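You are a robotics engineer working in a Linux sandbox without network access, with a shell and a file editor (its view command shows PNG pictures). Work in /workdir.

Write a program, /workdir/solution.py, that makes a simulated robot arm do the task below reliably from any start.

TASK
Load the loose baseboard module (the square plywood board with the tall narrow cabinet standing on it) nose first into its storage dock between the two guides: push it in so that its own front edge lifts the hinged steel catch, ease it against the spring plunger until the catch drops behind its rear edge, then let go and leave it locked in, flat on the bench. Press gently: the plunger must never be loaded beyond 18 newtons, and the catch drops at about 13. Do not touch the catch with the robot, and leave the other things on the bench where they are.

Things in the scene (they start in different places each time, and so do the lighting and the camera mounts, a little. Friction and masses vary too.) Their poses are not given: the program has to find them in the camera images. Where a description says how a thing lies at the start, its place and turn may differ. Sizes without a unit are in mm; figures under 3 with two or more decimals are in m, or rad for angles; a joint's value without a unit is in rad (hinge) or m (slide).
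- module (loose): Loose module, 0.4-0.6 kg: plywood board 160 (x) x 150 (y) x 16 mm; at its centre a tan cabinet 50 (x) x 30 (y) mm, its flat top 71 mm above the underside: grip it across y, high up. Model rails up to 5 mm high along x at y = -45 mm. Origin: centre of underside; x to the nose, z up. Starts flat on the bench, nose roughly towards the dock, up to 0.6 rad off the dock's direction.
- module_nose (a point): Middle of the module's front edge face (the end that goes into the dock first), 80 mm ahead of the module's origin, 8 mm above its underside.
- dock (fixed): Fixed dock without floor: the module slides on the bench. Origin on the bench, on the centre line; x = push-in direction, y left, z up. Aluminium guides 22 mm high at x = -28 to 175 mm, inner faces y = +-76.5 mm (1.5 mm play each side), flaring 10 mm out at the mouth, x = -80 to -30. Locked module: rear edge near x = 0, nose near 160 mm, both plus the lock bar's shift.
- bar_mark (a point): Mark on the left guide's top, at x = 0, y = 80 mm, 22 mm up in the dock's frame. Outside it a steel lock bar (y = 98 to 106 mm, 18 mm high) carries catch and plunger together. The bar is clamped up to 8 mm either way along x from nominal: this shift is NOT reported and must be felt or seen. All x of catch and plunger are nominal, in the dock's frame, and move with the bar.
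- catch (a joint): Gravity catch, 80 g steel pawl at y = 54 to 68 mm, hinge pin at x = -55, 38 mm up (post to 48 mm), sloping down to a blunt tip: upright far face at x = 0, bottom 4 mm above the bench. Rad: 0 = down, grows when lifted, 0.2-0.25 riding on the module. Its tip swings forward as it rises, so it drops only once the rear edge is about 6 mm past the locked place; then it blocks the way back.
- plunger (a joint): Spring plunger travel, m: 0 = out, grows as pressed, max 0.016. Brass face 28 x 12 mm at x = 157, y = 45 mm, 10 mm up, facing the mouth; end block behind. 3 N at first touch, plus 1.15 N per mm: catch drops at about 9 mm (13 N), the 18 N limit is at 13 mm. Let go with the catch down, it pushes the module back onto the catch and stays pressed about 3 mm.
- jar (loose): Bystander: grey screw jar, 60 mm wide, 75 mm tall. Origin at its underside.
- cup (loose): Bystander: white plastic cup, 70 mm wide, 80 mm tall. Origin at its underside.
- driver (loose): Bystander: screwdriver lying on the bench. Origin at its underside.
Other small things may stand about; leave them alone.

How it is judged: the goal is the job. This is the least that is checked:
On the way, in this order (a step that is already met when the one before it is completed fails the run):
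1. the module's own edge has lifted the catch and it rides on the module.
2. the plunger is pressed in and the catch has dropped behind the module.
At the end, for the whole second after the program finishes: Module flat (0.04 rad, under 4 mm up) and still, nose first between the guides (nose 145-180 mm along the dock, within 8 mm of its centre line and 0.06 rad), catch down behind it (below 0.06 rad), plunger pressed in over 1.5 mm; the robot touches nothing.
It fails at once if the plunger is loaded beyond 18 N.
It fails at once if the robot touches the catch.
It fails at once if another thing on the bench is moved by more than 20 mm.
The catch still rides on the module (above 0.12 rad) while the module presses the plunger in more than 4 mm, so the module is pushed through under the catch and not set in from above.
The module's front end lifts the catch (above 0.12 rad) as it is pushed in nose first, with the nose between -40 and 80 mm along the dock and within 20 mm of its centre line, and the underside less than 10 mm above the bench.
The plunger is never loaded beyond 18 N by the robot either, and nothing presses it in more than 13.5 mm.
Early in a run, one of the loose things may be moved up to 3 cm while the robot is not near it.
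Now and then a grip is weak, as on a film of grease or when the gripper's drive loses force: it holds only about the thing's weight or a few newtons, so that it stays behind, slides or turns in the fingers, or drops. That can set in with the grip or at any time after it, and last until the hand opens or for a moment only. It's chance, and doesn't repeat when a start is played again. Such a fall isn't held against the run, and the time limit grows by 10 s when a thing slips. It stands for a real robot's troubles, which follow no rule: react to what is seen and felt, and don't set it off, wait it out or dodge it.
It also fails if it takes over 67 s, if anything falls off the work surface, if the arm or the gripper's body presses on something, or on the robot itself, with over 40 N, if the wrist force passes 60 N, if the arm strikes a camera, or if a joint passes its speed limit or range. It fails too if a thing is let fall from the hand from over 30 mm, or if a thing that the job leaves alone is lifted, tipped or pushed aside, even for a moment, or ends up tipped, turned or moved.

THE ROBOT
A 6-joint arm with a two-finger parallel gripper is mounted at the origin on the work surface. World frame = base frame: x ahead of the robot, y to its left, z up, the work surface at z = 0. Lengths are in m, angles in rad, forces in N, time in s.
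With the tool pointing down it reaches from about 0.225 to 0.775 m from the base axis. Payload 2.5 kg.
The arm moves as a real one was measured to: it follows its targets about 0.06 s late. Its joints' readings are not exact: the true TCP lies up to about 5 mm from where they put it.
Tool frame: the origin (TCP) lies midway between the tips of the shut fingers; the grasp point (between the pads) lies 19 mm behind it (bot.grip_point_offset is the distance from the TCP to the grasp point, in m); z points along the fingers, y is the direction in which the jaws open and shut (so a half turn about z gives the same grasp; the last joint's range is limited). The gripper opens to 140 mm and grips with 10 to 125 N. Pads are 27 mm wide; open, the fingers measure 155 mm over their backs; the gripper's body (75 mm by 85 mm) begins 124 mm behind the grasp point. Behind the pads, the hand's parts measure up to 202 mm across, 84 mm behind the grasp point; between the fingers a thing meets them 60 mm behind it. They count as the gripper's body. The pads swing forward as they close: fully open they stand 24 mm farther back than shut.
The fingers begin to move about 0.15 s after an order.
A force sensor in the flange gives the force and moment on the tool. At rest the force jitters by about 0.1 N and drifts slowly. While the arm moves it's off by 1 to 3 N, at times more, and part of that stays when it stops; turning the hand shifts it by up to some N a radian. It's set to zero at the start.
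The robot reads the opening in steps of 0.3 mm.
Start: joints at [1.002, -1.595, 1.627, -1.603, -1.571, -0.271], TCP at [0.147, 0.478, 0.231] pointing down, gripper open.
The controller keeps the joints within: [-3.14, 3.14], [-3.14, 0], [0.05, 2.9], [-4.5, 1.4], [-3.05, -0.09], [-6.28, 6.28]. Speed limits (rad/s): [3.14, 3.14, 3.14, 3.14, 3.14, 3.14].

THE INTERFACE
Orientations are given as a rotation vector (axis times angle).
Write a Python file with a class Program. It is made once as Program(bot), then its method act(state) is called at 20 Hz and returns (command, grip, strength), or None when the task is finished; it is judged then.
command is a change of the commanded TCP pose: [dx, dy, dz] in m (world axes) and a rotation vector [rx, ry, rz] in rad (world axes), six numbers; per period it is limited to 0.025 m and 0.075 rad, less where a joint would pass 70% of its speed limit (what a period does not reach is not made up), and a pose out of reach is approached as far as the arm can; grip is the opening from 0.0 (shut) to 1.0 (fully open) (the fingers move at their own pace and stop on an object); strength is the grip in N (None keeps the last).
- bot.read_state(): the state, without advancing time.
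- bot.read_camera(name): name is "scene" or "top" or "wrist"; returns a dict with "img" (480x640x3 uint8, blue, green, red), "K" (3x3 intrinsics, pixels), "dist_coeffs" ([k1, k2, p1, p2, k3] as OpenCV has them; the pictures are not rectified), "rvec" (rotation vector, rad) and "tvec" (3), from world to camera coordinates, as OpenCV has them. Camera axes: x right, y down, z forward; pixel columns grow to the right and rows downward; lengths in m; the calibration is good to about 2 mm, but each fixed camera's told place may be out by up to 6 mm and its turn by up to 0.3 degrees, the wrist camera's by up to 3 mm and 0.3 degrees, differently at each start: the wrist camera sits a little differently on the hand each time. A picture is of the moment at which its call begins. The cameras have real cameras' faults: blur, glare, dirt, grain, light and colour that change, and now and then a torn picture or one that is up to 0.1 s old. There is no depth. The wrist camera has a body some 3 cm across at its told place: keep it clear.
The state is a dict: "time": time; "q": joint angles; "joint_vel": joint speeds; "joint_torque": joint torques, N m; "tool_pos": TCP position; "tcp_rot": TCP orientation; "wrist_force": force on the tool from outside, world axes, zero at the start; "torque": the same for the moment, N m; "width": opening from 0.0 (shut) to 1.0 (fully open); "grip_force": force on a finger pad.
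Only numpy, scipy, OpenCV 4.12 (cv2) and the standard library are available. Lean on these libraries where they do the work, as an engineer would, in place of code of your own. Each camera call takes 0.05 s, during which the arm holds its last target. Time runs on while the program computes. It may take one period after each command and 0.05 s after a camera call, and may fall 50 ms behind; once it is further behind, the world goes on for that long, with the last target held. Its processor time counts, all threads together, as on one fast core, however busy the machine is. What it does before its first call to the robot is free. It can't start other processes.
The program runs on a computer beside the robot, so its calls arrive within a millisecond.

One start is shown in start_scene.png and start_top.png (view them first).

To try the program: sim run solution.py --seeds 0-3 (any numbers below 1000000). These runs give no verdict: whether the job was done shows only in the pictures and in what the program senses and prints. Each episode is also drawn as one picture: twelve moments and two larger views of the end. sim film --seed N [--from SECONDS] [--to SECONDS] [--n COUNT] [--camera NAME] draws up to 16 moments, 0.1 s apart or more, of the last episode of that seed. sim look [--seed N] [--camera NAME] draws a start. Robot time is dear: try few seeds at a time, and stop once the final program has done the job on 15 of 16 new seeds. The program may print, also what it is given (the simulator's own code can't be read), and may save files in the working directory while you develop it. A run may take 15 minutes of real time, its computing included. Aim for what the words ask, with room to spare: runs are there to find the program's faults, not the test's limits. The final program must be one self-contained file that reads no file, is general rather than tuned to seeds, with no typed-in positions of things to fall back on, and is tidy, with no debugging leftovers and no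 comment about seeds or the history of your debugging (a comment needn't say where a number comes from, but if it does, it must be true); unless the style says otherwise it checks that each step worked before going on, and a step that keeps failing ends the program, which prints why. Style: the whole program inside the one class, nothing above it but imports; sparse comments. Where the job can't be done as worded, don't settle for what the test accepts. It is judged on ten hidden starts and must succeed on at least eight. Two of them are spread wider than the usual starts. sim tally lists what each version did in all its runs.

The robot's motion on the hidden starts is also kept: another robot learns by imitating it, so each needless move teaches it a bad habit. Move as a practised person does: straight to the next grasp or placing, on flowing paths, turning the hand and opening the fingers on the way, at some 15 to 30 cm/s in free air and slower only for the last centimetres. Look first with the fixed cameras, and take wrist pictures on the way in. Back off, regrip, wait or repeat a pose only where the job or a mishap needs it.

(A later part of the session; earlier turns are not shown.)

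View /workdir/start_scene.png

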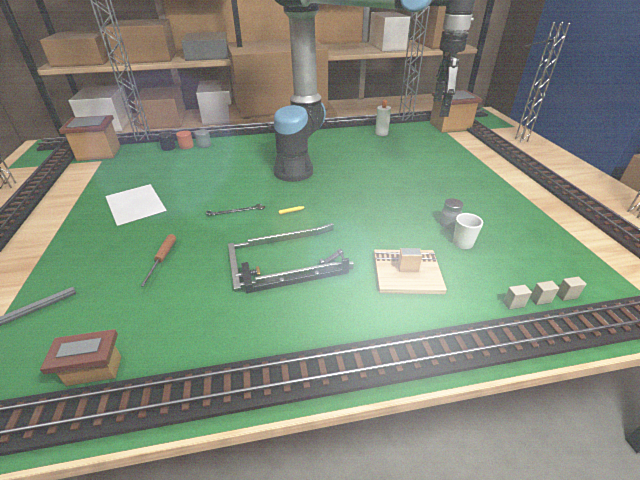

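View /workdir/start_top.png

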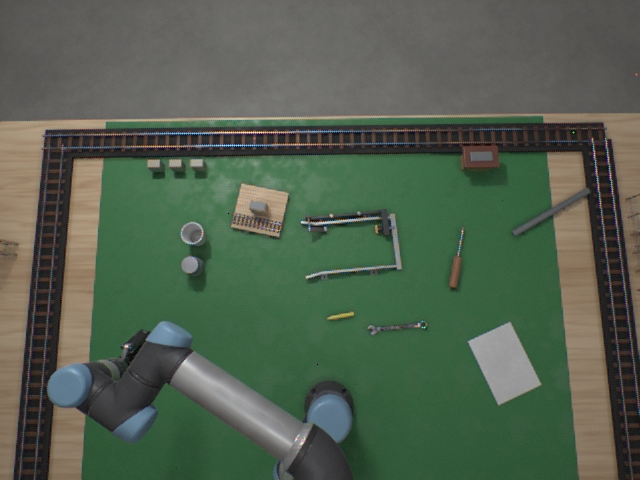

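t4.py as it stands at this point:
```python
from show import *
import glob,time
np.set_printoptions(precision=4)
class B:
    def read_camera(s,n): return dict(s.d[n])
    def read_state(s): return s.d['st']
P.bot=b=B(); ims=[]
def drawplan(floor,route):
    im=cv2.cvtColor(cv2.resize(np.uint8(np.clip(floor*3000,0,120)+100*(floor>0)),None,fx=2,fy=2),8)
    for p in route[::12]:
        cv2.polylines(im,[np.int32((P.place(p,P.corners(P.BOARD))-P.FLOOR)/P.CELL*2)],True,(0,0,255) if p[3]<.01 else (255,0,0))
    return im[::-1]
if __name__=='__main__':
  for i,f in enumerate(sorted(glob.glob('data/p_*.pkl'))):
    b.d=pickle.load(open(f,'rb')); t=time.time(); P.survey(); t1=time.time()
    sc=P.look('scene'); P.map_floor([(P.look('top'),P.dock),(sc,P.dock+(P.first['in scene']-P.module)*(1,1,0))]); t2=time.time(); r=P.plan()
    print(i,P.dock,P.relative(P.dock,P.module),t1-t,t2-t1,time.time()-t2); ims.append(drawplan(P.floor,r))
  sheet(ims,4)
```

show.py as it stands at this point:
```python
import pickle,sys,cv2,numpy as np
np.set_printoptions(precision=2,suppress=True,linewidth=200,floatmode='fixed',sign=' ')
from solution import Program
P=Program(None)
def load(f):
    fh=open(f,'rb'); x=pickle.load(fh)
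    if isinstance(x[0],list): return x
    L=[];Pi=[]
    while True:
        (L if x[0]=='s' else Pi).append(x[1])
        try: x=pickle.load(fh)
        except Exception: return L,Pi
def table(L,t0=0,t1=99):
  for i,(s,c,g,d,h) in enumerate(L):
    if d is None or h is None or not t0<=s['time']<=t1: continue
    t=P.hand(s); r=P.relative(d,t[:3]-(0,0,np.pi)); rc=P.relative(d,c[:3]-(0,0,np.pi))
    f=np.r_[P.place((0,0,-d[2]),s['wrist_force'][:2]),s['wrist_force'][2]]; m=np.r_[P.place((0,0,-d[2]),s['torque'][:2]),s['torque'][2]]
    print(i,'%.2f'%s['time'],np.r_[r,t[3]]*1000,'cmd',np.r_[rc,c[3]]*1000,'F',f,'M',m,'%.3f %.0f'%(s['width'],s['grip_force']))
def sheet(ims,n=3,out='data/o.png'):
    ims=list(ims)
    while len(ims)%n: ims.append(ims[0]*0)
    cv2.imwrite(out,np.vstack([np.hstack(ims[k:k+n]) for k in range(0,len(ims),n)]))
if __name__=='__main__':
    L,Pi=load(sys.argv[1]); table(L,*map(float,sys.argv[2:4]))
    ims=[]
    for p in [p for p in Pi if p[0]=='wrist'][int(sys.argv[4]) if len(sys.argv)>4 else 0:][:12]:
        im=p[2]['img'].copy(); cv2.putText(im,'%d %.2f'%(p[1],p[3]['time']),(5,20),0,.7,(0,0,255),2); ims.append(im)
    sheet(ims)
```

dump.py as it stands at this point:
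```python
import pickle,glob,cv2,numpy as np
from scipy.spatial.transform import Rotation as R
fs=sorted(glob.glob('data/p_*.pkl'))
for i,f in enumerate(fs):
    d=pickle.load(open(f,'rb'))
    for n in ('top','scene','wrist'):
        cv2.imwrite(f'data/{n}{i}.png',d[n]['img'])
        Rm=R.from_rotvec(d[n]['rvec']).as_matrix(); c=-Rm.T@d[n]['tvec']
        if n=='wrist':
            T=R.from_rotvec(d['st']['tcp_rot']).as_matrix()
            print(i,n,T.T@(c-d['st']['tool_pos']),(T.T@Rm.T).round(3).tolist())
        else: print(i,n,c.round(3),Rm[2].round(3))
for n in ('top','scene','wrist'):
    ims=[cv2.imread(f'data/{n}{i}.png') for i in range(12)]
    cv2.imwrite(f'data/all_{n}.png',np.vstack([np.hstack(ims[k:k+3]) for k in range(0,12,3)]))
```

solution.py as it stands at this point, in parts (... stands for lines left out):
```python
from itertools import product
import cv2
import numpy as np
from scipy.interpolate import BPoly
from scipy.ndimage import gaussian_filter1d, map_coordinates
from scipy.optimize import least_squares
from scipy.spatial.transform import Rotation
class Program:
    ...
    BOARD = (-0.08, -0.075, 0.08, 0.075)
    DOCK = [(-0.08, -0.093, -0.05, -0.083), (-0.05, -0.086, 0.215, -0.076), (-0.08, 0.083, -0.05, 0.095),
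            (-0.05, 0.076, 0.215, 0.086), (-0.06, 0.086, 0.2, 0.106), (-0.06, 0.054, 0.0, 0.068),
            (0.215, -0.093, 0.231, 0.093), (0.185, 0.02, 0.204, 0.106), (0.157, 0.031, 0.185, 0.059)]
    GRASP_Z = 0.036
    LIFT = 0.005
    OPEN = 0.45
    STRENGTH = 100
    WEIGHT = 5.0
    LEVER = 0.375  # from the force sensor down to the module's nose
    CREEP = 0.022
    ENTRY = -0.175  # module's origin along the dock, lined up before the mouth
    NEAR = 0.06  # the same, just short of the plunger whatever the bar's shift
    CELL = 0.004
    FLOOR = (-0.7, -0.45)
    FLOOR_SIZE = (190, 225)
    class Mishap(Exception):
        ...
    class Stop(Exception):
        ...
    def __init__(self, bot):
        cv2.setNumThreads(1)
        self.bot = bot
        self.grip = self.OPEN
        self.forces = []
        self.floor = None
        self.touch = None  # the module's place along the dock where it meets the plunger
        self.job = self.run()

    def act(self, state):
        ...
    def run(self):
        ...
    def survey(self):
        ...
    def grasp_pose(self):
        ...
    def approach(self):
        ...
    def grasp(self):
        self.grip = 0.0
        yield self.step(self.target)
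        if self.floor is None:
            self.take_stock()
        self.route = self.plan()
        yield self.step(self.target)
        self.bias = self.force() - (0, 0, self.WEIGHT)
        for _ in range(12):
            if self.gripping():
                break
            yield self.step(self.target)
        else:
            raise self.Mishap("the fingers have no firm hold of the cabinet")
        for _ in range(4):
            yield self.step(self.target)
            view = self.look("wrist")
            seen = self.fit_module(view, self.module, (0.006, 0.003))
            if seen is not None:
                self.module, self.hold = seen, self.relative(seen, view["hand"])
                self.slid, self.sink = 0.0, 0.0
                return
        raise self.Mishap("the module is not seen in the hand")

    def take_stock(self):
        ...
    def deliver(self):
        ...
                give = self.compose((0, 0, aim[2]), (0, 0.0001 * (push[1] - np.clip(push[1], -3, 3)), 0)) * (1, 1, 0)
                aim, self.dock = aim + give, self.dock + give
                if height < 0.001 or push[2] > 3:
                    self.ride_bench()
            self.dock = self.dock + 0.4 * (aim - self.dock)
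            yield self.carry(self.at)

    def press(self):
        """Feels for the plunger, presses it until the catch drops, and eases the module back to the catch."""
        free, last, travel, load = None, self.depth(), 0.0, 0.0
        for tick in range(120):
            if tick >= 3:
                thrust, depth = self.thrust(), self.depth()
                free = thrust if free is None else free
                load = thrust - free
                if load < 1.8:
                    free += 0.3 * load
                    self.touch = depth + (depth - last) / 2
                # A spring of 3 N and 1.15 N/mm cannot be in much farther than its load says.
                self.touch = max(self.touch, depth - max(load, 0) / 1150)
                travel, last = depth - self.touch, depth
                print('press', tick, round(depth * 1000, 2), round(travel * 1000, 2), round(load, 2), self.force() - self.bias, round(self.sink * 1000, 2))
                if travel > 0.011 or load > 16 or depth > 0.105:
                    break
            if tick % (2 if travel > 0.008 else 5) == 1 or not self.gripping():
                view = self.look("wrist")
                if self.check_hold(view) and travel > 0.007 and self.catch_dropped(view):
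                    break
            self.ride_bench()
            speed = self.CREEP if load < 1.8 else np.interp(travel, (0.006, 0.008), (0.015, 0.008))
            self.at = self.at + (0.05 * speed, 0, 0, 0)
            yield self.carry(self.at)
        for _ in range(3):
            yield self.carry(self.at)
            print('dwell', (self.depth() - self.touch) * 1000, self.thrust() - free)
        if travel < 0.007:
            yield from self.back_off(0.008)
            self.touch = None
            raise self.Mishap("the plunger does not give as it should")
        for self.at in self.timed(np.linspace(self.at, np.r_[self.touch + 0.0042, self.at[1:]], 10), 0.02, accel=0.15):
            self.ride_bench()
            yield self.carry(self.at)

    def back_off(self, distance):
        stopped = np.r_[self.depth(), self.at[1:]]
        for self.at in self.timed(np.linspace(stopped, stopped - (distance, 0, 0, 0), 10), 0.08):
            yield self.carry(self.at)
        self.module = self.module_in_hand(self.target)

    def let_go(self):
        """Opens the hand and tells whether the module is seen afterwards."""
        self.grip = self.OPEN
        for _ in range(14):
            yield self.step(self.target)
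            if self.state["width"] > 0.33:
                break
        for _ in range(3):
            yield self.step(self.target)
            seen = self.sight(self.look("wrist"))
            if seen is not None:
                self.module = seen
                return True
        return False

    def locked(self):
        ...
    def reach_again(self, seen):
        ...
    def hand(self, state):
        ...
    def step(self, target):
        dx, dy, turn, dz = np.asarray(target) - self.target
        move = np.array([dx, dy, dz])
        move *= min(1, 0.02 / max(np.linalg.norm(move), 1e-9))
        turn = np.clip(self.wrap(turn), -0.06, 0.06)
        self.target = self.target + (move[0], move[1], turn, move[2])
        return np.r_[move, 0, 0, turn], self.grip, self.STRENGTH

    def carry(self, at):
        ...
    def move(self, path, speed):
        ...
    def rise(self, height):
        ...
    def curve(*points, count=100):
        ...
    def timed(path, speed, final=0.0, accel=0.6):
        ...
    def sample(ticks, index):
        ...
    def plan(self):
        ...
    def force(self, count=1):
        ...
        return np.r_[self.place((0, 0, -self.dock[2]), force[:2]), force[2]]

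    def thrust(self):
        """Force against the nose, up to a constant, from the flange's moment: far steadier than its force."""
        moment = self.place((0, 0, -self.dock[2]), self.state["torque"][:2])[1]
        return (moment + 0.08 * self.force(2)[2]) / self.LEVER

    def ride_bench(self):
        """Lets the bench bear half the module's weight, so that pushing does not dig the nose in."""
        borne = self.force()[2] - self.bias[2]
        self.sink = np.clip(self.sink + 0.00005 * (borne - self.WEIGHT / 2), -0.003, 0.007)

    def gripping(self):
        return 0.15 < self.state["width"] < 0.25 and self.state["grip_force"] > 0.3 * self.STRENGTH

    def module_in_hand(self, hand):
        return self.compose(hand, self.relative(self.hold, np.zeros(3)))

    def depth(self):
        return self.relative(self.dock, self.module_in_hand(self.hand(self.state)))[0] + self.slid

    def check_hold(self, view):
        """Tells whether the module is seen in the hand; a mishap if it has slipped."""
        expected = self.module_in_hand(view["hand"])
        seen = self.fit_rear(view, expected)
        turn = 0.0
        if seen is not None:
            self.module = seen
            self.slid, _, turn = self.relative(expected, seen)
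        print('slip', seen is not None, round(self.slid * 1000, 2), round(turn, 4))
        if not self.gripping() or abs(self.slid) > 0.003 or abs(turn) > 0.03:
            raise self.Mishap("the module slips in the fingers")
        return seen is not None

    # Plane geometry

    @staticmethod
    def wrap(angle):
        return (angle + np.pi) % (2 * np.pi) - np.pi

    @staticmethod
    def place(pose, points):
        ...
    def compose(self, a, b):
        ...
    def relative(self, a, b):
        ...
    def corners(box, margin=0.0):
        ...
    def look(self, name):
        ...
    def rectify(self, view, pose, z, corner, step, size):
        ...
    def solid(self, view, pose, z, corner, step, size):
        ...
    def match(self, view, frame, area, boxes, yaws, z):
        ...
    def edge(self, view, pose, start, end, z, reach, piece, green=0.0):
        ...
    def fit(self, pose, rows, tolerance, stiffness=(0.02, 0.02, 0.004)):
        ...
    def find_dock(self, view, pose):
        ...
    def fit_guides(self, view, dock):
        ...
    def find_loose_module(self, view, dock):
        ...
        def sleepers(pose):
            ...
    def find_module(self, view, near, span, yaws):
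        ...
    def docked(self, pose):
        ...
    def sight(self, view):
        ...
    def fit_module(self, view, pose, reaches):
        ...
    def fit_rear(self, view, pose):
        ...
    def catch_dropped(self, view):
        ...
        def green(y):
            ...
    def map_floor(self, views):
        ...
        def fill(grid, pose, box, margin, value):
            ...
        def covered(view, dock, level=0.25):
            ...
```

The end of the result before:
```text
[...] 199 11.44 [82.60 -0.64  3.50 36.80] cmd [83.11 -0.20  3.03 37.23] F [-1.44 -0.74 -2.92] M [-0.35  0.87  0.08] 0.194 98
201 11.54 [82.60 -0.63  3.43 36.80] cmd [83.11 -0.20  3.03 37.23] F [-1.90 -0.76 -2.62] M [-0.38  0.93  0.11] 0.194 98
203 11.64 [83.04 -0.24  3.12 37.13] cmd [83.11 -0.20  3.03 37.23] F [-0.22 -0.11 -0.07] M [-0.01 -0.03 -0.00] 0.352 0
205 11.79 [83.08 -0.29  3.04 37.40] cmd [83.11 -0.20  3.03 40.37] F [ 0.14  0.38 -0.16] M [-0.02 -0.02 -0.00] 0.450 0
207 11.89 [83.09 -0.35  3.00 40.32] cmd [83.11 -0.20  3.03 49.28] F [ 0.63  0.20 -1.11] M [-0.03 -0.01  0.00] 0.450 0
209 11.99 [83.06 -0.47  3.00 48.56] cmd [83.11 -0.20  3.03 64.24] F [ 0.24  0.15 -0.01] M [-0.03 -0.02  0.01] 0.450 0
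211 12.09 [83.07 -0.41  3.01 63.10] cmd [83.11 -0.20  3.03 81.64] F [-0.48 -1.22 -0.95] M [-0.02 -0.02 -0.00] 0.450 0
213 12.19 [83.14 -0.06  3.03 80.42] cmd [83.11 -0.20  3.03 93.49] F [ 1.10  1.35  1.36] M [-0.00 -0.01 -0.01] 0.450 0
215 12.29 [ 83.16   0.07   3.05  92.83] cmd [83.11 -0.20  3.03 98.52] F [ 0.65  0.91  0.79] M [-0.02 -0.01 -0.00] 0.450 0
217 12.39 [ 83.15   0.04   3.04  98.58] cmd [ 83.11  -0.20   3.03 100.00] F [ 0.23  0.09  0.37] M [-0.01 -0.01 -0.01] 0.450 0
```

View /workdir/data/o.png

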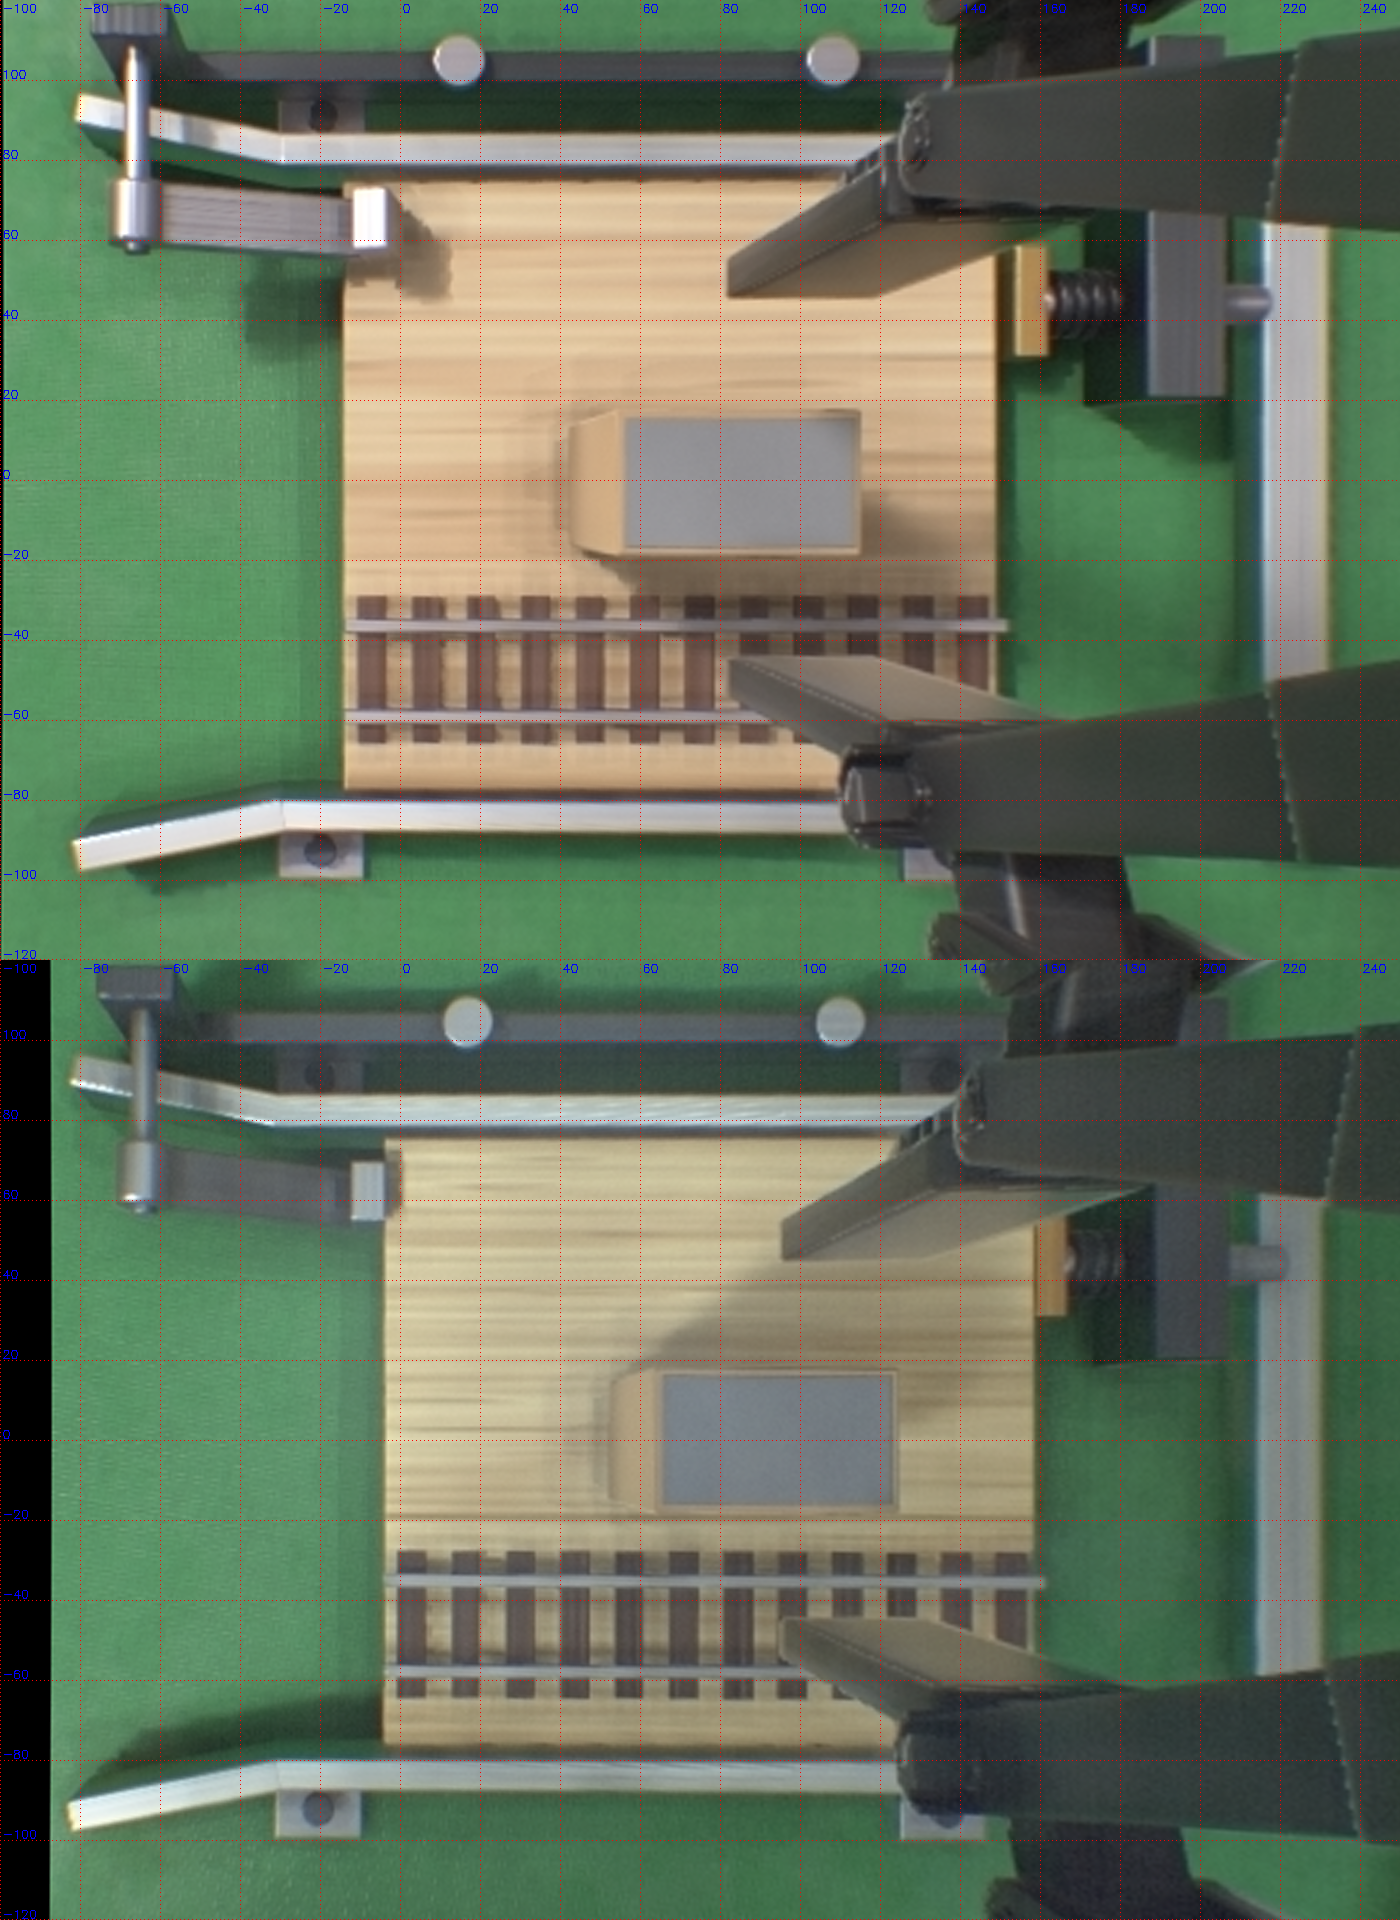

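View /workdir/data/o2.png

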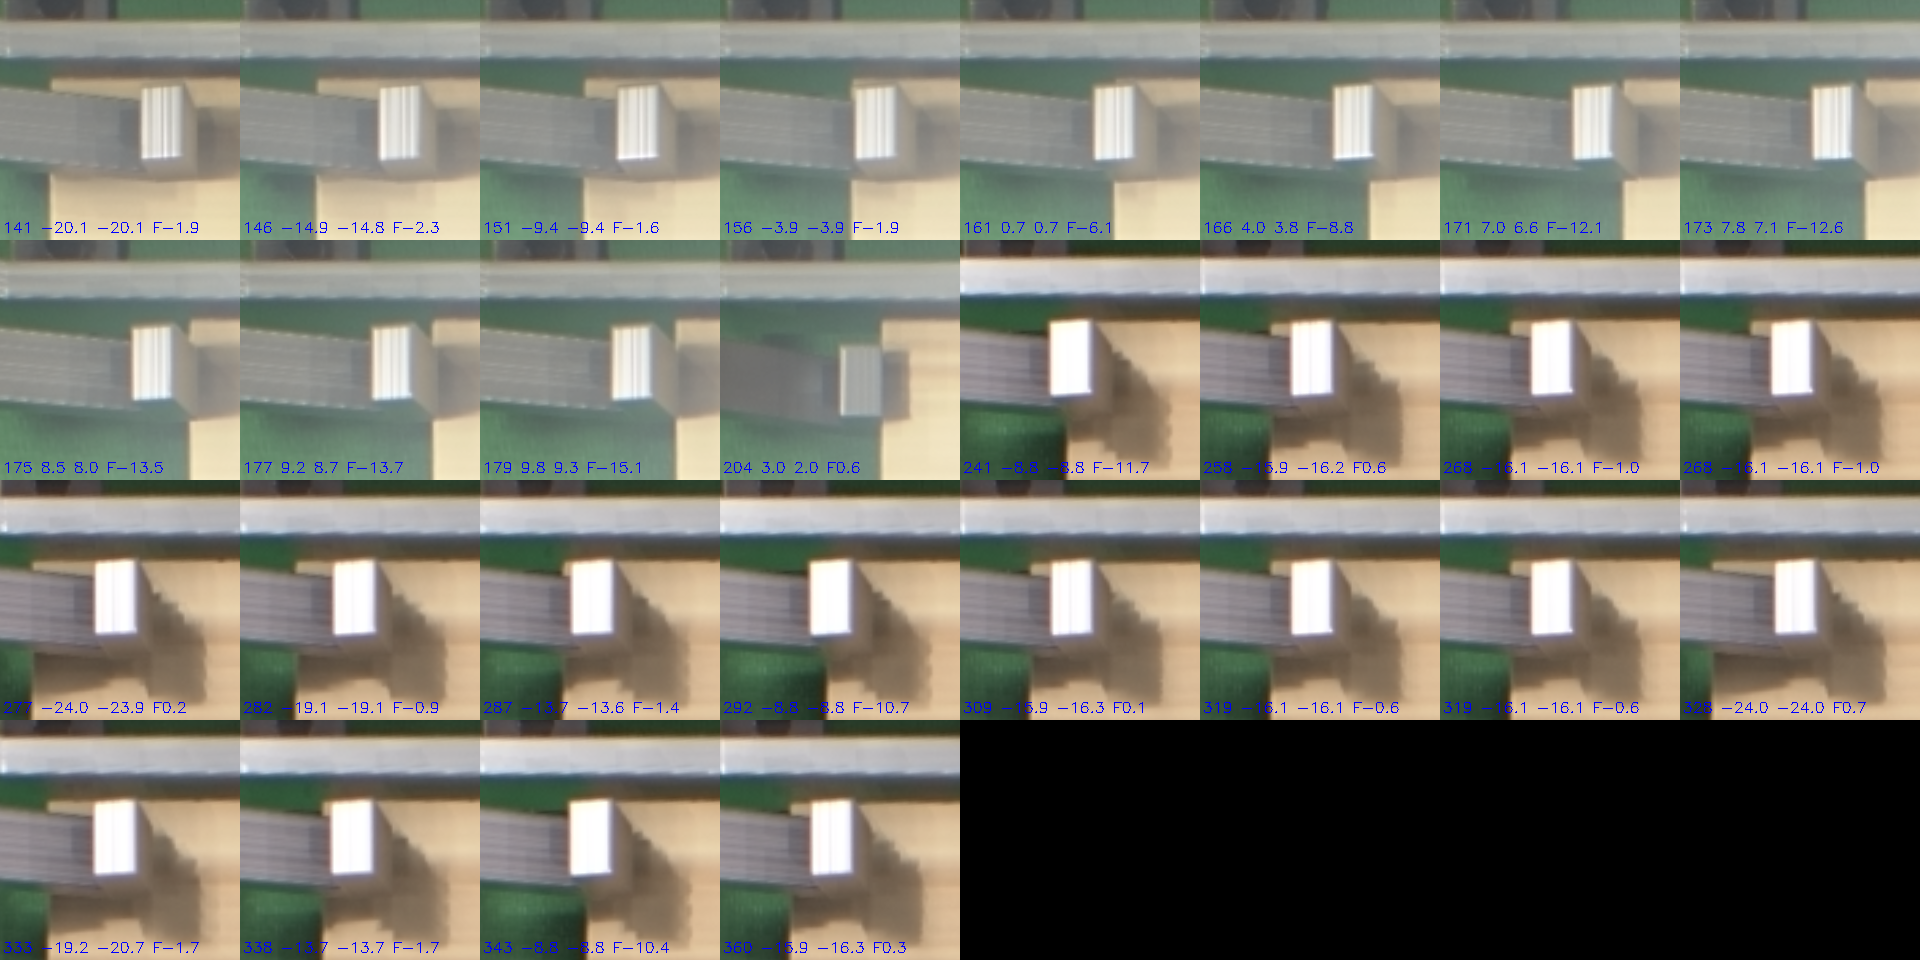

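```bash
cd /workdir; python3 - <<'E'
s=open('solution.py').read()
def between(a,b,new):
    global s
    i=s.index(a); j=s.index(b,i); s=s[:i]+new+s[j:]
def rep(a,b):
    global s
    assert s.count(a)==1,(a,s.count(a)); s=s.replace(a,b)
between("    def press(self):","    def back_off",'''    def press(self):
        """Feels for the plunger, presses it until the catch drops, and eases the module back to the catch."""
        free, last, travel, load = None, self.depth(), 0.0, 0.0
        for tick in range(120):
            depth = self.depth()
            if tick >= 3:
                free = self.thrust() if free is None else free
                load = self.thrust() - free
                if load < 1.8:
                    free += 0.3 * load
                    self.touch = depth + (depth - last) / 2
                # A spring of 3 N and 1.15 N/mm cannot be in much farther than its load says.
                self.touch = max(self.touch, depth - max(load, 0) / 1150)
                travel = depth - self.touch
                if load > 1.8: print('press', tick, round(depth * 1000, 2), round(travel * 1000, 2), round(load, 2), (self.force() - self.bias).round(1), round(self.sink * 1000, 2))
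                if travel > 0.011 or load > min(15.5, 8 + 1150 * travel) or depth > 0.105:
                    break
            last = depth
            if tick % (2 if travel > 0.008 else 5) == 1 or not self.gripping():
                view = self.look("wrist")
                if self.check_hold(view) and travel > 0.008 and self.catch_dropped(view):
                    break
            self.ride_bench(load)
            speed = self.CREEP if load < 1.8 else np.interp(travel, (0.006, 0.008), (0.015, 0.009))
            self.at = self.at + (0.05 * speed, 0, 0, 0)
            yield self.carry(self.at)
        if travel < 0.007:
            yield from self.back_off(0.008)
            self.touch = None
            raise self.Mishap(f"the plunger does not give as it should: {load:.0f} N at {1000 * travel:.1f} mm")
        for _ in range(2):
            yield self.carry(self.at)
            print('dwell', (self.depth() - self.touch) * 1000, self.thrust() - free)
        for self.at in self.timed(np.linspace(self.at, np.r_[self.touch + 0.0042, self.at[1:]], 10), 0.02, accel=0.15):
            self.ride_bench(self.thrust() - free)
            yield self.carry(self.at)

''')
rep('''    def ride_bench(self):
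        """Lets the bench bear half the module's weight, so that pushing does not dig the nose in."""
''','''    def ride_bench(self, load=0.0):
        """Lets the bench bear half the module's weight, and leans against the load that would dig the nose in."""
        self.lean = 0.0008 * np.clip(load - 1, 0, 15)
''')
rep('''        return np.r_[move, 0, 0, turn], self.grip''','''        lean = np.clip(self.lean - self.leaning, -0.002, 0.002)
        self.leaning += lean
        return np.r_[move, self.place((0, 0, self.dock[2]), (0, -lean)), turn], self.grip''')
rep("        self.forces = []\n","        self.lean = self.leaning = 0.0\n        self.forces = []\n")
rep('''        self.grip = self.OPEN
        for _ in range(14):''','''        self.grip, self.lean = self.OPEN, 0.0
        for _ in range(14):''')
rep("        stopped = np.r_","        self.lean = 0.0\n        stopped = np.r_")
rep("self.slid, self.sink = 0.0, 0.0","self.slides, self.sink = [0.0] * 3, 0.0")
rep("[0] + self.slid\n","[0] + np.median(self.slides[-3:])\n")
between("    def check_hold(","    # Plane geometry",'''    def check_hold(self, view, confirm=True):
        """Tells whether the module is seen in the hand; a mishap if it has slipped."""
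        expected = self.module_in_hand(view["hand"])
        seen = self.fit_rear(view, expected)
        slide, _, turn = np.zeros(3) if seen is None else self.relative(expected, seen)
        slipped = abs(slide) > 0.003 or abs(turn) > 0.03
        print('slip', seen is not None, round(slide * 1000, 2), round(turn, 4))
        if slipped and confirm:
            return self.check_hold(self.look("wrist"), False)
        if seen is not None:
            self.module = seen
            self.slides.append(slide)
        if slipped or not self.gripping():
            raise self.Mishap("the module slips in the fingers")
        return seen is not None

''')
open('solution.py','w').write(s)
E
cat > t8.py <<'E'
from t4 import *
def shift(P,v,d):
    im,_=P.rectify(v,d,.024,(-.0,.097),(.0005,.001),(280,10)); pr=im.mean((0,2))
    from scipy.ndimage import gaussian_filter1d as g
    pr=g(pr,6); sc=pr[10:80]+pr[190:260]; return (sc.argmax()+10)*.5-20
if __name__=='__main__':
  for i,f in enumerate(sorted(glob.glob('data/p_*.pkl'))):
    b.d=pickle.load(open(f,'rb')); P.survey(); print(i,P.dock,shift(P,P.look('top'),P.dock))
E
python3 t8.py; cat solution.py wrap.txt > dev.py; sim run dev.py --seeds 4-7
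```

```text
0 [ 0.6128 -0.0377 -1.7631] 6.0
1 [ 0.5357 -0.1065 -1.3883] -2.0
2 [ 0.5597 -0.1129 -1.5300] -7.0
3 [ 0.5778  0.0126 -1.7339] 1.0
4 [ 0.5224 -0.0476 -1.7397] 3.5
5 [ 0.4639  0.0242 -1.6572] -6.5
6 [ 0.4660 -0.0864 -1.6139] 8.5
7 [ 0.5662 -0.0204 -1.6800] -3.0
8 [ 0.4455 -0.0544 -1.4580] 6.5
9 [ 0.4952 -0.1025 -1.4579] 4.0
10 [ 0.4163 -0.0629 -1.7526] -4.5
11 [ 0.5370 -0.1634 -1.7075] 1.0
seed 4: ran (14.32 s, 0.07 s of it while the program computed)
  peaks (forces smoothed over 0.04 s; joint_speed as a share of its limit): {'wrist_N': 16.16, 'joint_speed': 0.31}
  printed:
    LOG runs/r_1857424558.pkl
    slip True -0.73 -0.002
    slip True -1.8 0.0017
    slip True -2.57 0.0021
    slip True -2.61 0.0013
    guides -0.165 [0. 0. 0.] 0 0 0
    slip True -7.93 0.0014
    slip True -7.93 0.0013
    rest None [-0.1031  0.0006  0.0006]
    Gripping again: the module slips in the fingers
    slip True 0.0 -0.0001
    guides -0.102 [-0.0001  0.6995 -0.1159] 3 3 6
    slip True 0.13 0.0007
    guides -0.086 [-0.0001 -0.0112 -0.3439] 4 4 8
    slip True 0.13 -0.0002
    guides -0.039 [-0.0001 -0.5726 -0.9846] 8 8 16
    slip True 0.13 -0.0007
    guides 0.017 [ 0.012  -0.2008  0.834 ] 15 16 31
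    slip True 0.13 -0.0005
    slip True 0.13 -0.0006
    slip True 0.14 -0.0005
    slip True 0.13 -0.0004
    press 21 81.62 0.44 4.04 [-7.  -1.   5.2] 0.78
    slip True 0.09 0.0001
    press 22 82.55 1.37 4.85 [-7.2 -1.3  5. ] 0.91
    press 23 83.03 1.85 4.73 [-7.3 -1.1  3.1] 1.04
    press 24 83.65 2.47 4.75 [-7.4 -1.   2.5] 1.07
    press 25 84.29 3.11 5.52 [-7.9 -1.1  3.4] 1.07
    press 26 84.95 3.77 6.41 [-9.6 -1.3  3.7] 1.12
    slip True -0.1 0.0009
    press 27 85.69 4.51 7.43 [-9.8 -1.9  3.7] 1.18
    press 28 86.2 5.02 7.63 [-10.   -2.2   3.3] 1.24
    press 29 86.83 5.65 8.14 [-10.5  -2.2   3.2] 1.28
    press 30 87.47 6.29 8.91 [-11.2  -2.5   4.3] 1.32
    press 31 88.12 6.94 9.68 [-12.1  -2.5   3.7] 1.4
    slip True -0.21 0.0023
    press 32 88.68 7.5 10.49 [-13.2  -2.1   3.6] 1.47
    press 33 89.07 7.89 10.65 [-13.3  -1.8   3.3] 1.52
    press 34 89.52 8.34 10.88 [-13.3  -2.7   2.3] 1.56
    press 35 89.92 8.75 11.22 [-13.5  -2.6   2.7] 1.55
    slip True -0.86 0.0023
    gap 0.037104815 0.35817227
    press 36 90.29 9.11 12.03 [-14.9  -2.7   3.4] 1.56
    press 37 90.59 9.41 12.29 [-15.4  -2.7   3. ] 1.61
    slip True -0.54 0.0029
    gap 0.0055078464 0.3584352
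    press 38 90.72 9.54 12.83 [-16.   -2.5   3.4] 1.63
    press 39 91.03 9.85 13.27 [-16.3  -2.5   4.1] 1.68
    slip True -0.35 0.0035
    gap 0.11131921 0.36108404
    press 40 91.5 10.32 13.8 [-16.7  -2.6   3.8] 1.76
    press 41 91.81 10.63 13.86 [-16.4  -3.1   3.7] 1.82
    slip True -0.4 0.0032
    gap 0.35992217 0.36522028
    dwell 11.180847402729649 14.064891638215297
    dwell 11.181881201325321 14.087054359752532
    rest 0.08117908248511352 [ 0.0842 -0.0007  0.0005]
    The module is locked in its dock.
seed 5: ran (14.5 s)
  peaks (forces smoothed over 0.04 s; joint_speed as a share of its limit): {'wrist_N': 32.47, 'joint_speed': 0.39}
  printed:
    LOG runs/r_1857460488.pkl
    slip True 0.05 -0.0013
    guides -0.164 [0. 0. 0.] 0 0 0
    rest None [-0.1654 -0.0002 -0.0081]
    Gripping again: the module catches on the way in
    slip True 0.04 0.0004
    guides -0.164 [0. 0. 0.] 0 0 0
    rest None [-0.1677 -0.0002 -0.0022]
    Gripping again: the module catches on the way in
    slip True 0.03 0.0008
    guides -0.166 [0. 0. 0.] 0 0 0
    rest None [-0.1666 -0.     -0.0074]
    Gripping again: the module catches on the way in
    slip True 0.04 0.0007
    guides -0.165 [0. 0. 0.] 0 0 0
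    rest None [-0.1663 -0.0002 -0.0013]
    Gripping again: the module catches on the way in
    slip True 0.04 0.0009
    guides -0.165 [0. 0. 0.] 0 0 0
    rest None [-0.1662 -0.0003 -0.0007]
    Gripping again: the module catches on the way in
    Stopped: five grasps did not do it: the module catches on the way in
seed 6: ran (12.76 s, 0.06 s of it while the program computed)
  peaks (forces smoothed over 0.04 s; joint_speed as a share of its limit): {'wrist_N': 15.74, 'joint_speed': 0.29}
  printed:
    LOG runs/r_1857425043.pkl
    slip True -0.04 0.0003
    guides -0.163 [0. 0. 0.] 0 0 0
    slip True -0.03 -0.0003
    guides -0.088 [ 0.0003 -0.8282 -0.7748] 4 4 8
    slip True 0.11 -0.0002
    guides -0.033 [ 0.     -0.7458 -3.4239] 7 8 15
    slip True 0.09 -0.0002
    guides 0.016 [ 0.0092 -0.6223 -3.5758] 15 16 31
    slip True 0.07 0.0001
    slip True 0.08 -0.0003
    slip True 0.11 -0.0006
    slip True 0.1 -0.0004
    slip True 0.08 -0.0004
    press 24 84.8 0.4 4.12 [-5.5 -0.4  6. ] 0.41
    press 25 85.67 1.28 4.9 [-5.9 -0.3  5.8] 0.58
    press 26 86.36 1.96 5.37 [-6.8  0.1  4.8] 0.74
    slip True -0.03 -0.0005
    press 27 87.06 2.66 5.91 [-7.4 -0.2  3.7] 0.86
    press 28 87.56 3.16 6.16 [-7.5  0.   4.2] 0.92
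    press 29 88.2 3.8 6.74 [-7.8 -0.1  3.7] 1.01
    press 30 88.84 4.45 7.21 [-8.3 -0.7  3. ] 1.07
    press 31 89.51 5.11 7.84 [-8.6 -0.8  3.5] 1.09
    slip True -0.18 0.0004
    press 32 90.19 5.79 8.86 [-10.   -0.7   3.7] 1.14
    press 33 90.71 6.31 9.31 [-10.8  -0.2   4.1] 1.2
    press 34 91.33 6.94 9.9 [-11.   -0.4   3.5] 1.28
    press 35 91.92 7.52 10.3 [-11.6  -0.7   2.6] 1.34
    press 36 92.45 8.06 10.76 [-11.6  -1.    3.2] 1.34
    press 37 92.92 8.53 11.25 [-11.5  -1.1   2.9] 1.38
    slip True -0.36 0.0014
    gap 0.025151206 0.33342373
    press 38 93.24 8.84 11.83 [-12.1  -0.8   3.7] 1.4
    press 39 93.55 9.15 12.05 [-11.9  -0.6   3. ] 1.46
    slip True -0.4 0.001
    gap -0.0024868827 0.34383526
    press 40 93.82 9.43 12.5 [-12.5  -1.    3.1] 1.48
    press 41 94.13 9.73 12.73 [-12.8  -0.9   3.1] 1.51
    slip True -0.4 0.0019
    gap -0.013674897 0.348669
    press 42 94.58 10.18 13.58 [-13.6  -0.6   4.7] 1.54
    press 43 94.88 10.48 13.89 [-14.2  -0.6   3.9] 1.65
    slip True -0.43 0.0018
    gap 0.30769232 0.33879465
    dwell 10.867731737794095 14.184306870360075
    dwell 10.868256666498127 14.217686048490819
    rest 0.08439740713012084 [ 0.0872 -0.0005 -0.0029]
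    The module is locked in its dock.
seed 7: ran (12.55 s)
  peaks (forces smoothed over 0.04 s; joint_speed as a share of its limit): {'wrist_N': 15.71, 'joint_speed': 0.23}
  printed:
    LOG runs/r_1857430431.pkl
    slip True 0.01 -0.0007
    guides -0.163 [0. 0. 0.] 0 0 0
    slip True -0.02 -0.0009
    guides -0.087 [ 0.0002 -2.0034 -0.1781] 4 4 8
    slip True 0.06 -0.001
    guides -0.033 [ 0.0002 -0.4552 -1.0941] 7 8 15
    slip True 0.06 -0.001
    guides 0.016 [ 0.0098 -0.2075  0.5392] 15 16 31
    slip True 0.04 -0.0011
    slip True 0.04 -0.0011
    slip True 0.04 -0.0009
    press 15 75.1 0.55 2.89 [-4.4 -0.1  4.7] -0.04
    press 16 75.79 1.24 4.08 [-5.8 -0.   5. ] 0.07
    slip True -0.02 -0.0004
    press 17 76.57 2.02 4.69 [-7.  -0.7  3.1] 0.19
    press 18 77.07 2.52 4.66 [-6.7 -0.5  2.3] 0.22
    press 19 77.7 3.15 5.07 [-6.7 -0.4  2.2] 0.21
    press 20 78.35 3.8 5.8 [-7.2 -0.6  3.2] 0.2
    press 21 79.02 4.47 6.63 [-8.2  0.4  3.6] 0.23
    slip True -0.1 0.0003
    press 22 79.75 5.2 7.69 [-9.9 -0.7  4.4] 0.28
    press 23 80.25 5.7 8.1 [-9.8 -1.   4. ] 0.38
    press 24 80.88 6.33 8.72 [-10.4  -0.7   4.4] 0.45
    press 25 81.52 6.97 9.29 [-10.6  -0.9   4.3] 0.55
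    press 26 82.11 7.56 9.75 [-11.5  -1.1   3.2] 0.64
    slip True -0.31 0.0021
    press 27 82.66 8.11 10.34 [-12.4  -1.2   3. ] 0.67
    slip True -0.36 0.0017
    gap 0.09926322 0.3037495
    press 28 82.88 8.33 10.7 [-13.3  -1.1   2.7] 0.7
    press 29 83.18 8.63 10.85 [-13.   -1.3   2.5] 0.71
    slip True -0.38 0.0012
    gap 0.10091146 0.30136198
    press 30 83.59 9.04 11.44 [-14.5  -1.4   2.9] 0.71
    press 31 83.91 9.36 11.7 [-14.8  -1.2   2.9] 0.73
    slip True -0.41 0.0014
    gap 0.08383156 0.30138156
    press 32 84.34 9.79 12.28 [-15.2  -1.5   2.9] 0.75
    press 33 84.64 10.09 12.52 [-15.6  -1.7   3.1] 0.77
    slip True -0.41 0.0006
    gap 0.06071757 0.29786342
    press 34 85.09 10.54 13.23 [-15.7  -2.4   3.8] 0.8
    press 35 85.39 10.84 13.44 [-15.8  -2.3   3.3] 0.87
    slip True -0.45 0.0008
    gap 0.070656374 0.29652438
    press 36 85.85 11.3 13.91 [-16.4  -2.9   3.2] 0.91
    dwell 11.540570537980937 14.024947720523006
    dwell 11.62691170801225 14.22685944873843
    rest 0.0745486923719573 [ 0.0778 -0.0006 -0.0015]
    The module is locked in its dock.
seed 4 drawn, picture: /workdir/pics/film_25_4.png
seed 5 drawn, picture: /workdir/pics/film_25_5.png
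seed 6 drawn, picture: /workdir/pics/film_25_6.png
seed 7 drawn, picture: /workdir/pics/film_25_7.png
4 run
```

```bash
cd /workdir; python3 show.py runs/r_1857460488.pkl 3 5.6 0 | tail -32; cat > t9.py <<'E'
from show import *
np.set_printoptions(precision=4)
for f in sys.argv[1:]:
  L,Pi=load(f); T=[p[2] for p in Pi if p[0]=='top'];S=[p[2] for p in Pi if p[0]=='scene']; W=[p for p in Pi if p[0]=='wrist']
  d=P.find_dock(T[0],None); P.dock=d; m=P.find_loose_module(T[0],d); print(f,'top',d,m)
  for s in S: print(' scene',P.find_module(s,m,.05,[0]),P.find_module(s,m,.03,[0]))
  for w in W[:5]: print(' wrist',w[3]['time'],w[2]['hand'][3],P.find_module(w[2],m,.06,np.linspace(-.3,.3,7)))
  print(' dock',[l[3] for l in L if l[4] is not None][0],L[-1][3])
E
python3 t9.py runs/r_1857460488.pkl
```

View /workdir/pics/film_25_5.png

```text
70 3.95 [-201.50  -10.05   61.03   40.64] cmd [-191.62   -3.87    9.06   41.00] F [ 0.45 -1.21 -3.89] M [ 0.03 -0.06 -0.02] 0.194 98
71 4.00 [-196.76   -6.97   32.11   40.62] cmd [-187.05   -2.15    1.25   41.00] F [ 0.58  1.70 -4.79] M [ 0.11 -0.13  0.02] 0.194 98
72 4.05 [-192.08   -4.53   13.46   40.60] cmd [-181.93   -0.87    0.41   41.00] F [ 1.01  1.77 -3.15] M [ 0.11 -0.08  0.01] 0.194 98
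73 4.10 [-187.41   -2.71    4.13   40.61] cmd [-175.24   -0.16    0.44   41.00] F [ 0.25 -0.27 -3.83] M [ 0.05  0.00 -0.00] 0.194 98
74 4.15 [-182.23   -1.44    1.27   40.58] cmd [-168.50   -0.14    0.47   41.00] F [-0.27 -0.05 -5.02] M [ 0.12  0.19  0.02] 0.194 98
75 4.20 [-175.96   -0.64    0.74   40.62] cmd [-163.04   -0.14    0.48   41.00] F [ 0.68 -0.05 -4.10] M [ 0.10 -0.01  0.01] 0.194 98
76 4.30 [-167.61   -0.44   -0.00   40.61] cmd [-158.59   -0.14    0.49   40.96] F [-1.68 -1.34 -3.63] M [-0.07  0.43  0.01] 0.194 98
77 4.35 [-163.63   -0.43    0.48   40.66] cmd [-154.56   -0.15    0.50   40.73] F [-0.38  0.66 -3.15] M [-0.01 -0.03 -0.01] 0.194 98
78 4.40 [-159.15   -0.46    0.53   40.59] cmd [-150.57   -0.15    0.51   40.47] F [ 0.82  1.48 -3.28] M [ 0.01 -0.16  0.04] 0.194 98
79 4.45 [-154.99   -0.46    0.48   40.41] cmd [-146.58   -0.15    0.52   40.21] F [-1.17  0.32 -3.17] M [-0.01 -0.05 -0.01] 0.194 98
80 4.50 [-150.98   -0.47    0.47   40.16] cmd [-142.59   -0.16    0.53   39.96] F [-0.05 -0.07 -4.36] M [ 0.01 -0.05  0.02] 0.194 98
81 4.55 [-147.03   -0.48    0.45   39.91] cmd [-138.60   -0.16    0.53   39.70] F [-3.11  0.81 -3.14] M [ 0.45  1.41 -0.30] 0.194 98
82 4.60 [-143.66   -0.41    0.39   39.80] cmd [-134.60   -0.16    0.54   39.60] F [-11.86   0.77   1.52] M [ 0.55  4.24 -0.68] 0.192 98
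83 4.65 [-141.81    0.09    0.54   40.26] cmd [-143.10   -0.16    0.55   39.34] F [-32.74  -2.29  12.09] M [-0.26 10.86 -1.64] 0.194 100
84 4.70 [-141.37    0.55    0.32   40.84] cmd [-144.90   -0.16    0.55   39.34] F [-25.07  -2.49   9.36] M [-0.23  9.43 -2.01] 0.194 101
85 4.75 [-143.41    0.03   -0.29   40.03] cmd [-148.41   -0.16    0.55   39.34] F [-8.48 -2.07 -2.00] M [-0.16  2.47 -0.85] 0.192 98
86 4.80 [-145.13   -0.32    0.50   39.46] cmd [-152.41   -0.16    0.55   39.34] F [ 3.11 -0.37 -3.99] M [ 0.09 -0.91  0.05] 0.192 98
87 4.85 [-147.90   -0.29    0.48   39.26] cmd [-156.36   -0.16    0.55   39.34] F [ 1.62 -1.14 -2.34] M [ 0.21 -0.83 -0.06] 0.192 98
88 4.90 [-151.65   -0.23    0.36   39.23] cmd [-159.61   -0.16    0.55   39.34] F [ 1.16 -0.17 -2.34] M [ 0.23 -0.73 -0.04] 0.192 98
89 4.95 [-155.50   -0.19    0.38   39.25] cmd [-160.91   -0.16    0.55   39.34] F [ 0.79 -0.93 -1.57] M [ 0.17 -0.62 -0.05] 0.192 98
90 5.00 [-158.69   -0.19    0.53   39.26] cmd [-161.81   -0.16    0.55   39.34] F [ 0.36 -0.73 -1.25] M [ 0.18 -0.52 -0.05] 0.192 98
91 5.05 [-160.48   -0.17    0.68   39.26] cmd [-161.81   -0.16    0.55   39.34] F [ 0.21 -0.07 -1.54] M [ 0.25 -0.58 -0.08] 0.192 98
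92 5.10 [-161.39   -0.19    0.67   39.24] cmd [-161.81   -0.16    0.55   39.34] F [ 0.13  0.47 -1.33] M [ 0.27 -0.63 -0.05] 0.192 98
93 5.15 [-161.60   -0.21    0.62   39.23] cmd [-161.81   -0.16    0.55   39.34] F [ 1.02  0.27 -0.74] M [ 0.28 -0.71 -0.05] 0.192 98
94 5.20 [-161.60   -0.20    0.55   39.23] cmd [-161.81   -0.16    0.55   39.34] F [ 1.28  0.00 -1.00] M [ 0.25 -0.67 -0.04] 0.192 98
95 5.25 [-161.73   -0.24    0.54   39.23] cmd [-161.81   -0.16    0.55   39.34] F [ 0.30  0.33  0.77] M [-0.01 -0.05  0.03] 0.264 0
96 5.30 [-161.80   -0.18    0.55   39.30] cmd [-161.81   -0.16    0.55   39.34] F [ 0.51  0.78  0.14] M [ 0.01 -0.05  0.03] 0.352 0
97 5.35 [-161.80   -0.17    0.55   39.33] cmd [-162.33   -0.17   -0.71   38.86] F [ 0.59  0.60  0.48] M [ 0.01 -0.05  0.03] 0.436 0
98 5.45 [-161.89   -0.15    0.31   39.28] cmd [-163.89   -0.17   -4.40   37.43] F [ 1.02  0.90 -0.09] M [ 0.05 -0.09  0.04] 0.450 0
99 5.50 [-162.43   -0.08   -1.15   38.82] cmd [-165.16   -0.17   -7.43   36.26] F [ 1.64  0.73  0.61] M [ 0.04 -0.17  0.07] 0.450 0
100 5.55 [-163.65   -0.08   -4.12   37.70] cmd [-165.44   -0.17   -8.09   36.00] F [ 1.09  1.36 -0.66] M [ 0.04 -0.08  0.05] 0.450 0
101 5.60 [-164.82   -0.17   -6.67   36.58] cmd [-165.44   -0.17   -8.09   36.00] F [ 1.11  1.30 -0.89] M [ 0.03 -0.07  0.09] 0.450 0
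runs/r_1857460488.pkl top [ 0.4639  0.0242 -1.6572] [ 0.4018  0.2991 -1.0186]
 scene [ 0.3866  0.3076 -1.0145] [ 0.3866  0.3076 -1.0145]
 scene [ 0.3972  0.2964 -1.0003] [ 0.3972  0.2964 -1.0003]
 wrist 1.45 0.175516460978243 [ 0.4041  0.2950 -1.0213]
 wrist 1.7 0.13850910822323356 [ 0.4035  0.2953 -1.0202]
 wrist 2.65 0.03595278976833981 [ 0.4027  0.2963 -1.0196]
 wrist 2.95 0.03638624949704283 [ 0.4031  0.2965 -1.0208]
 wrist 4.2 0.04061510451863581 [ 0.4770  0.2972 -1.6644]
 dock [ 0.4542  0.0326 -1.6571] [ 0.4537  0.0326 -1.6571]
```

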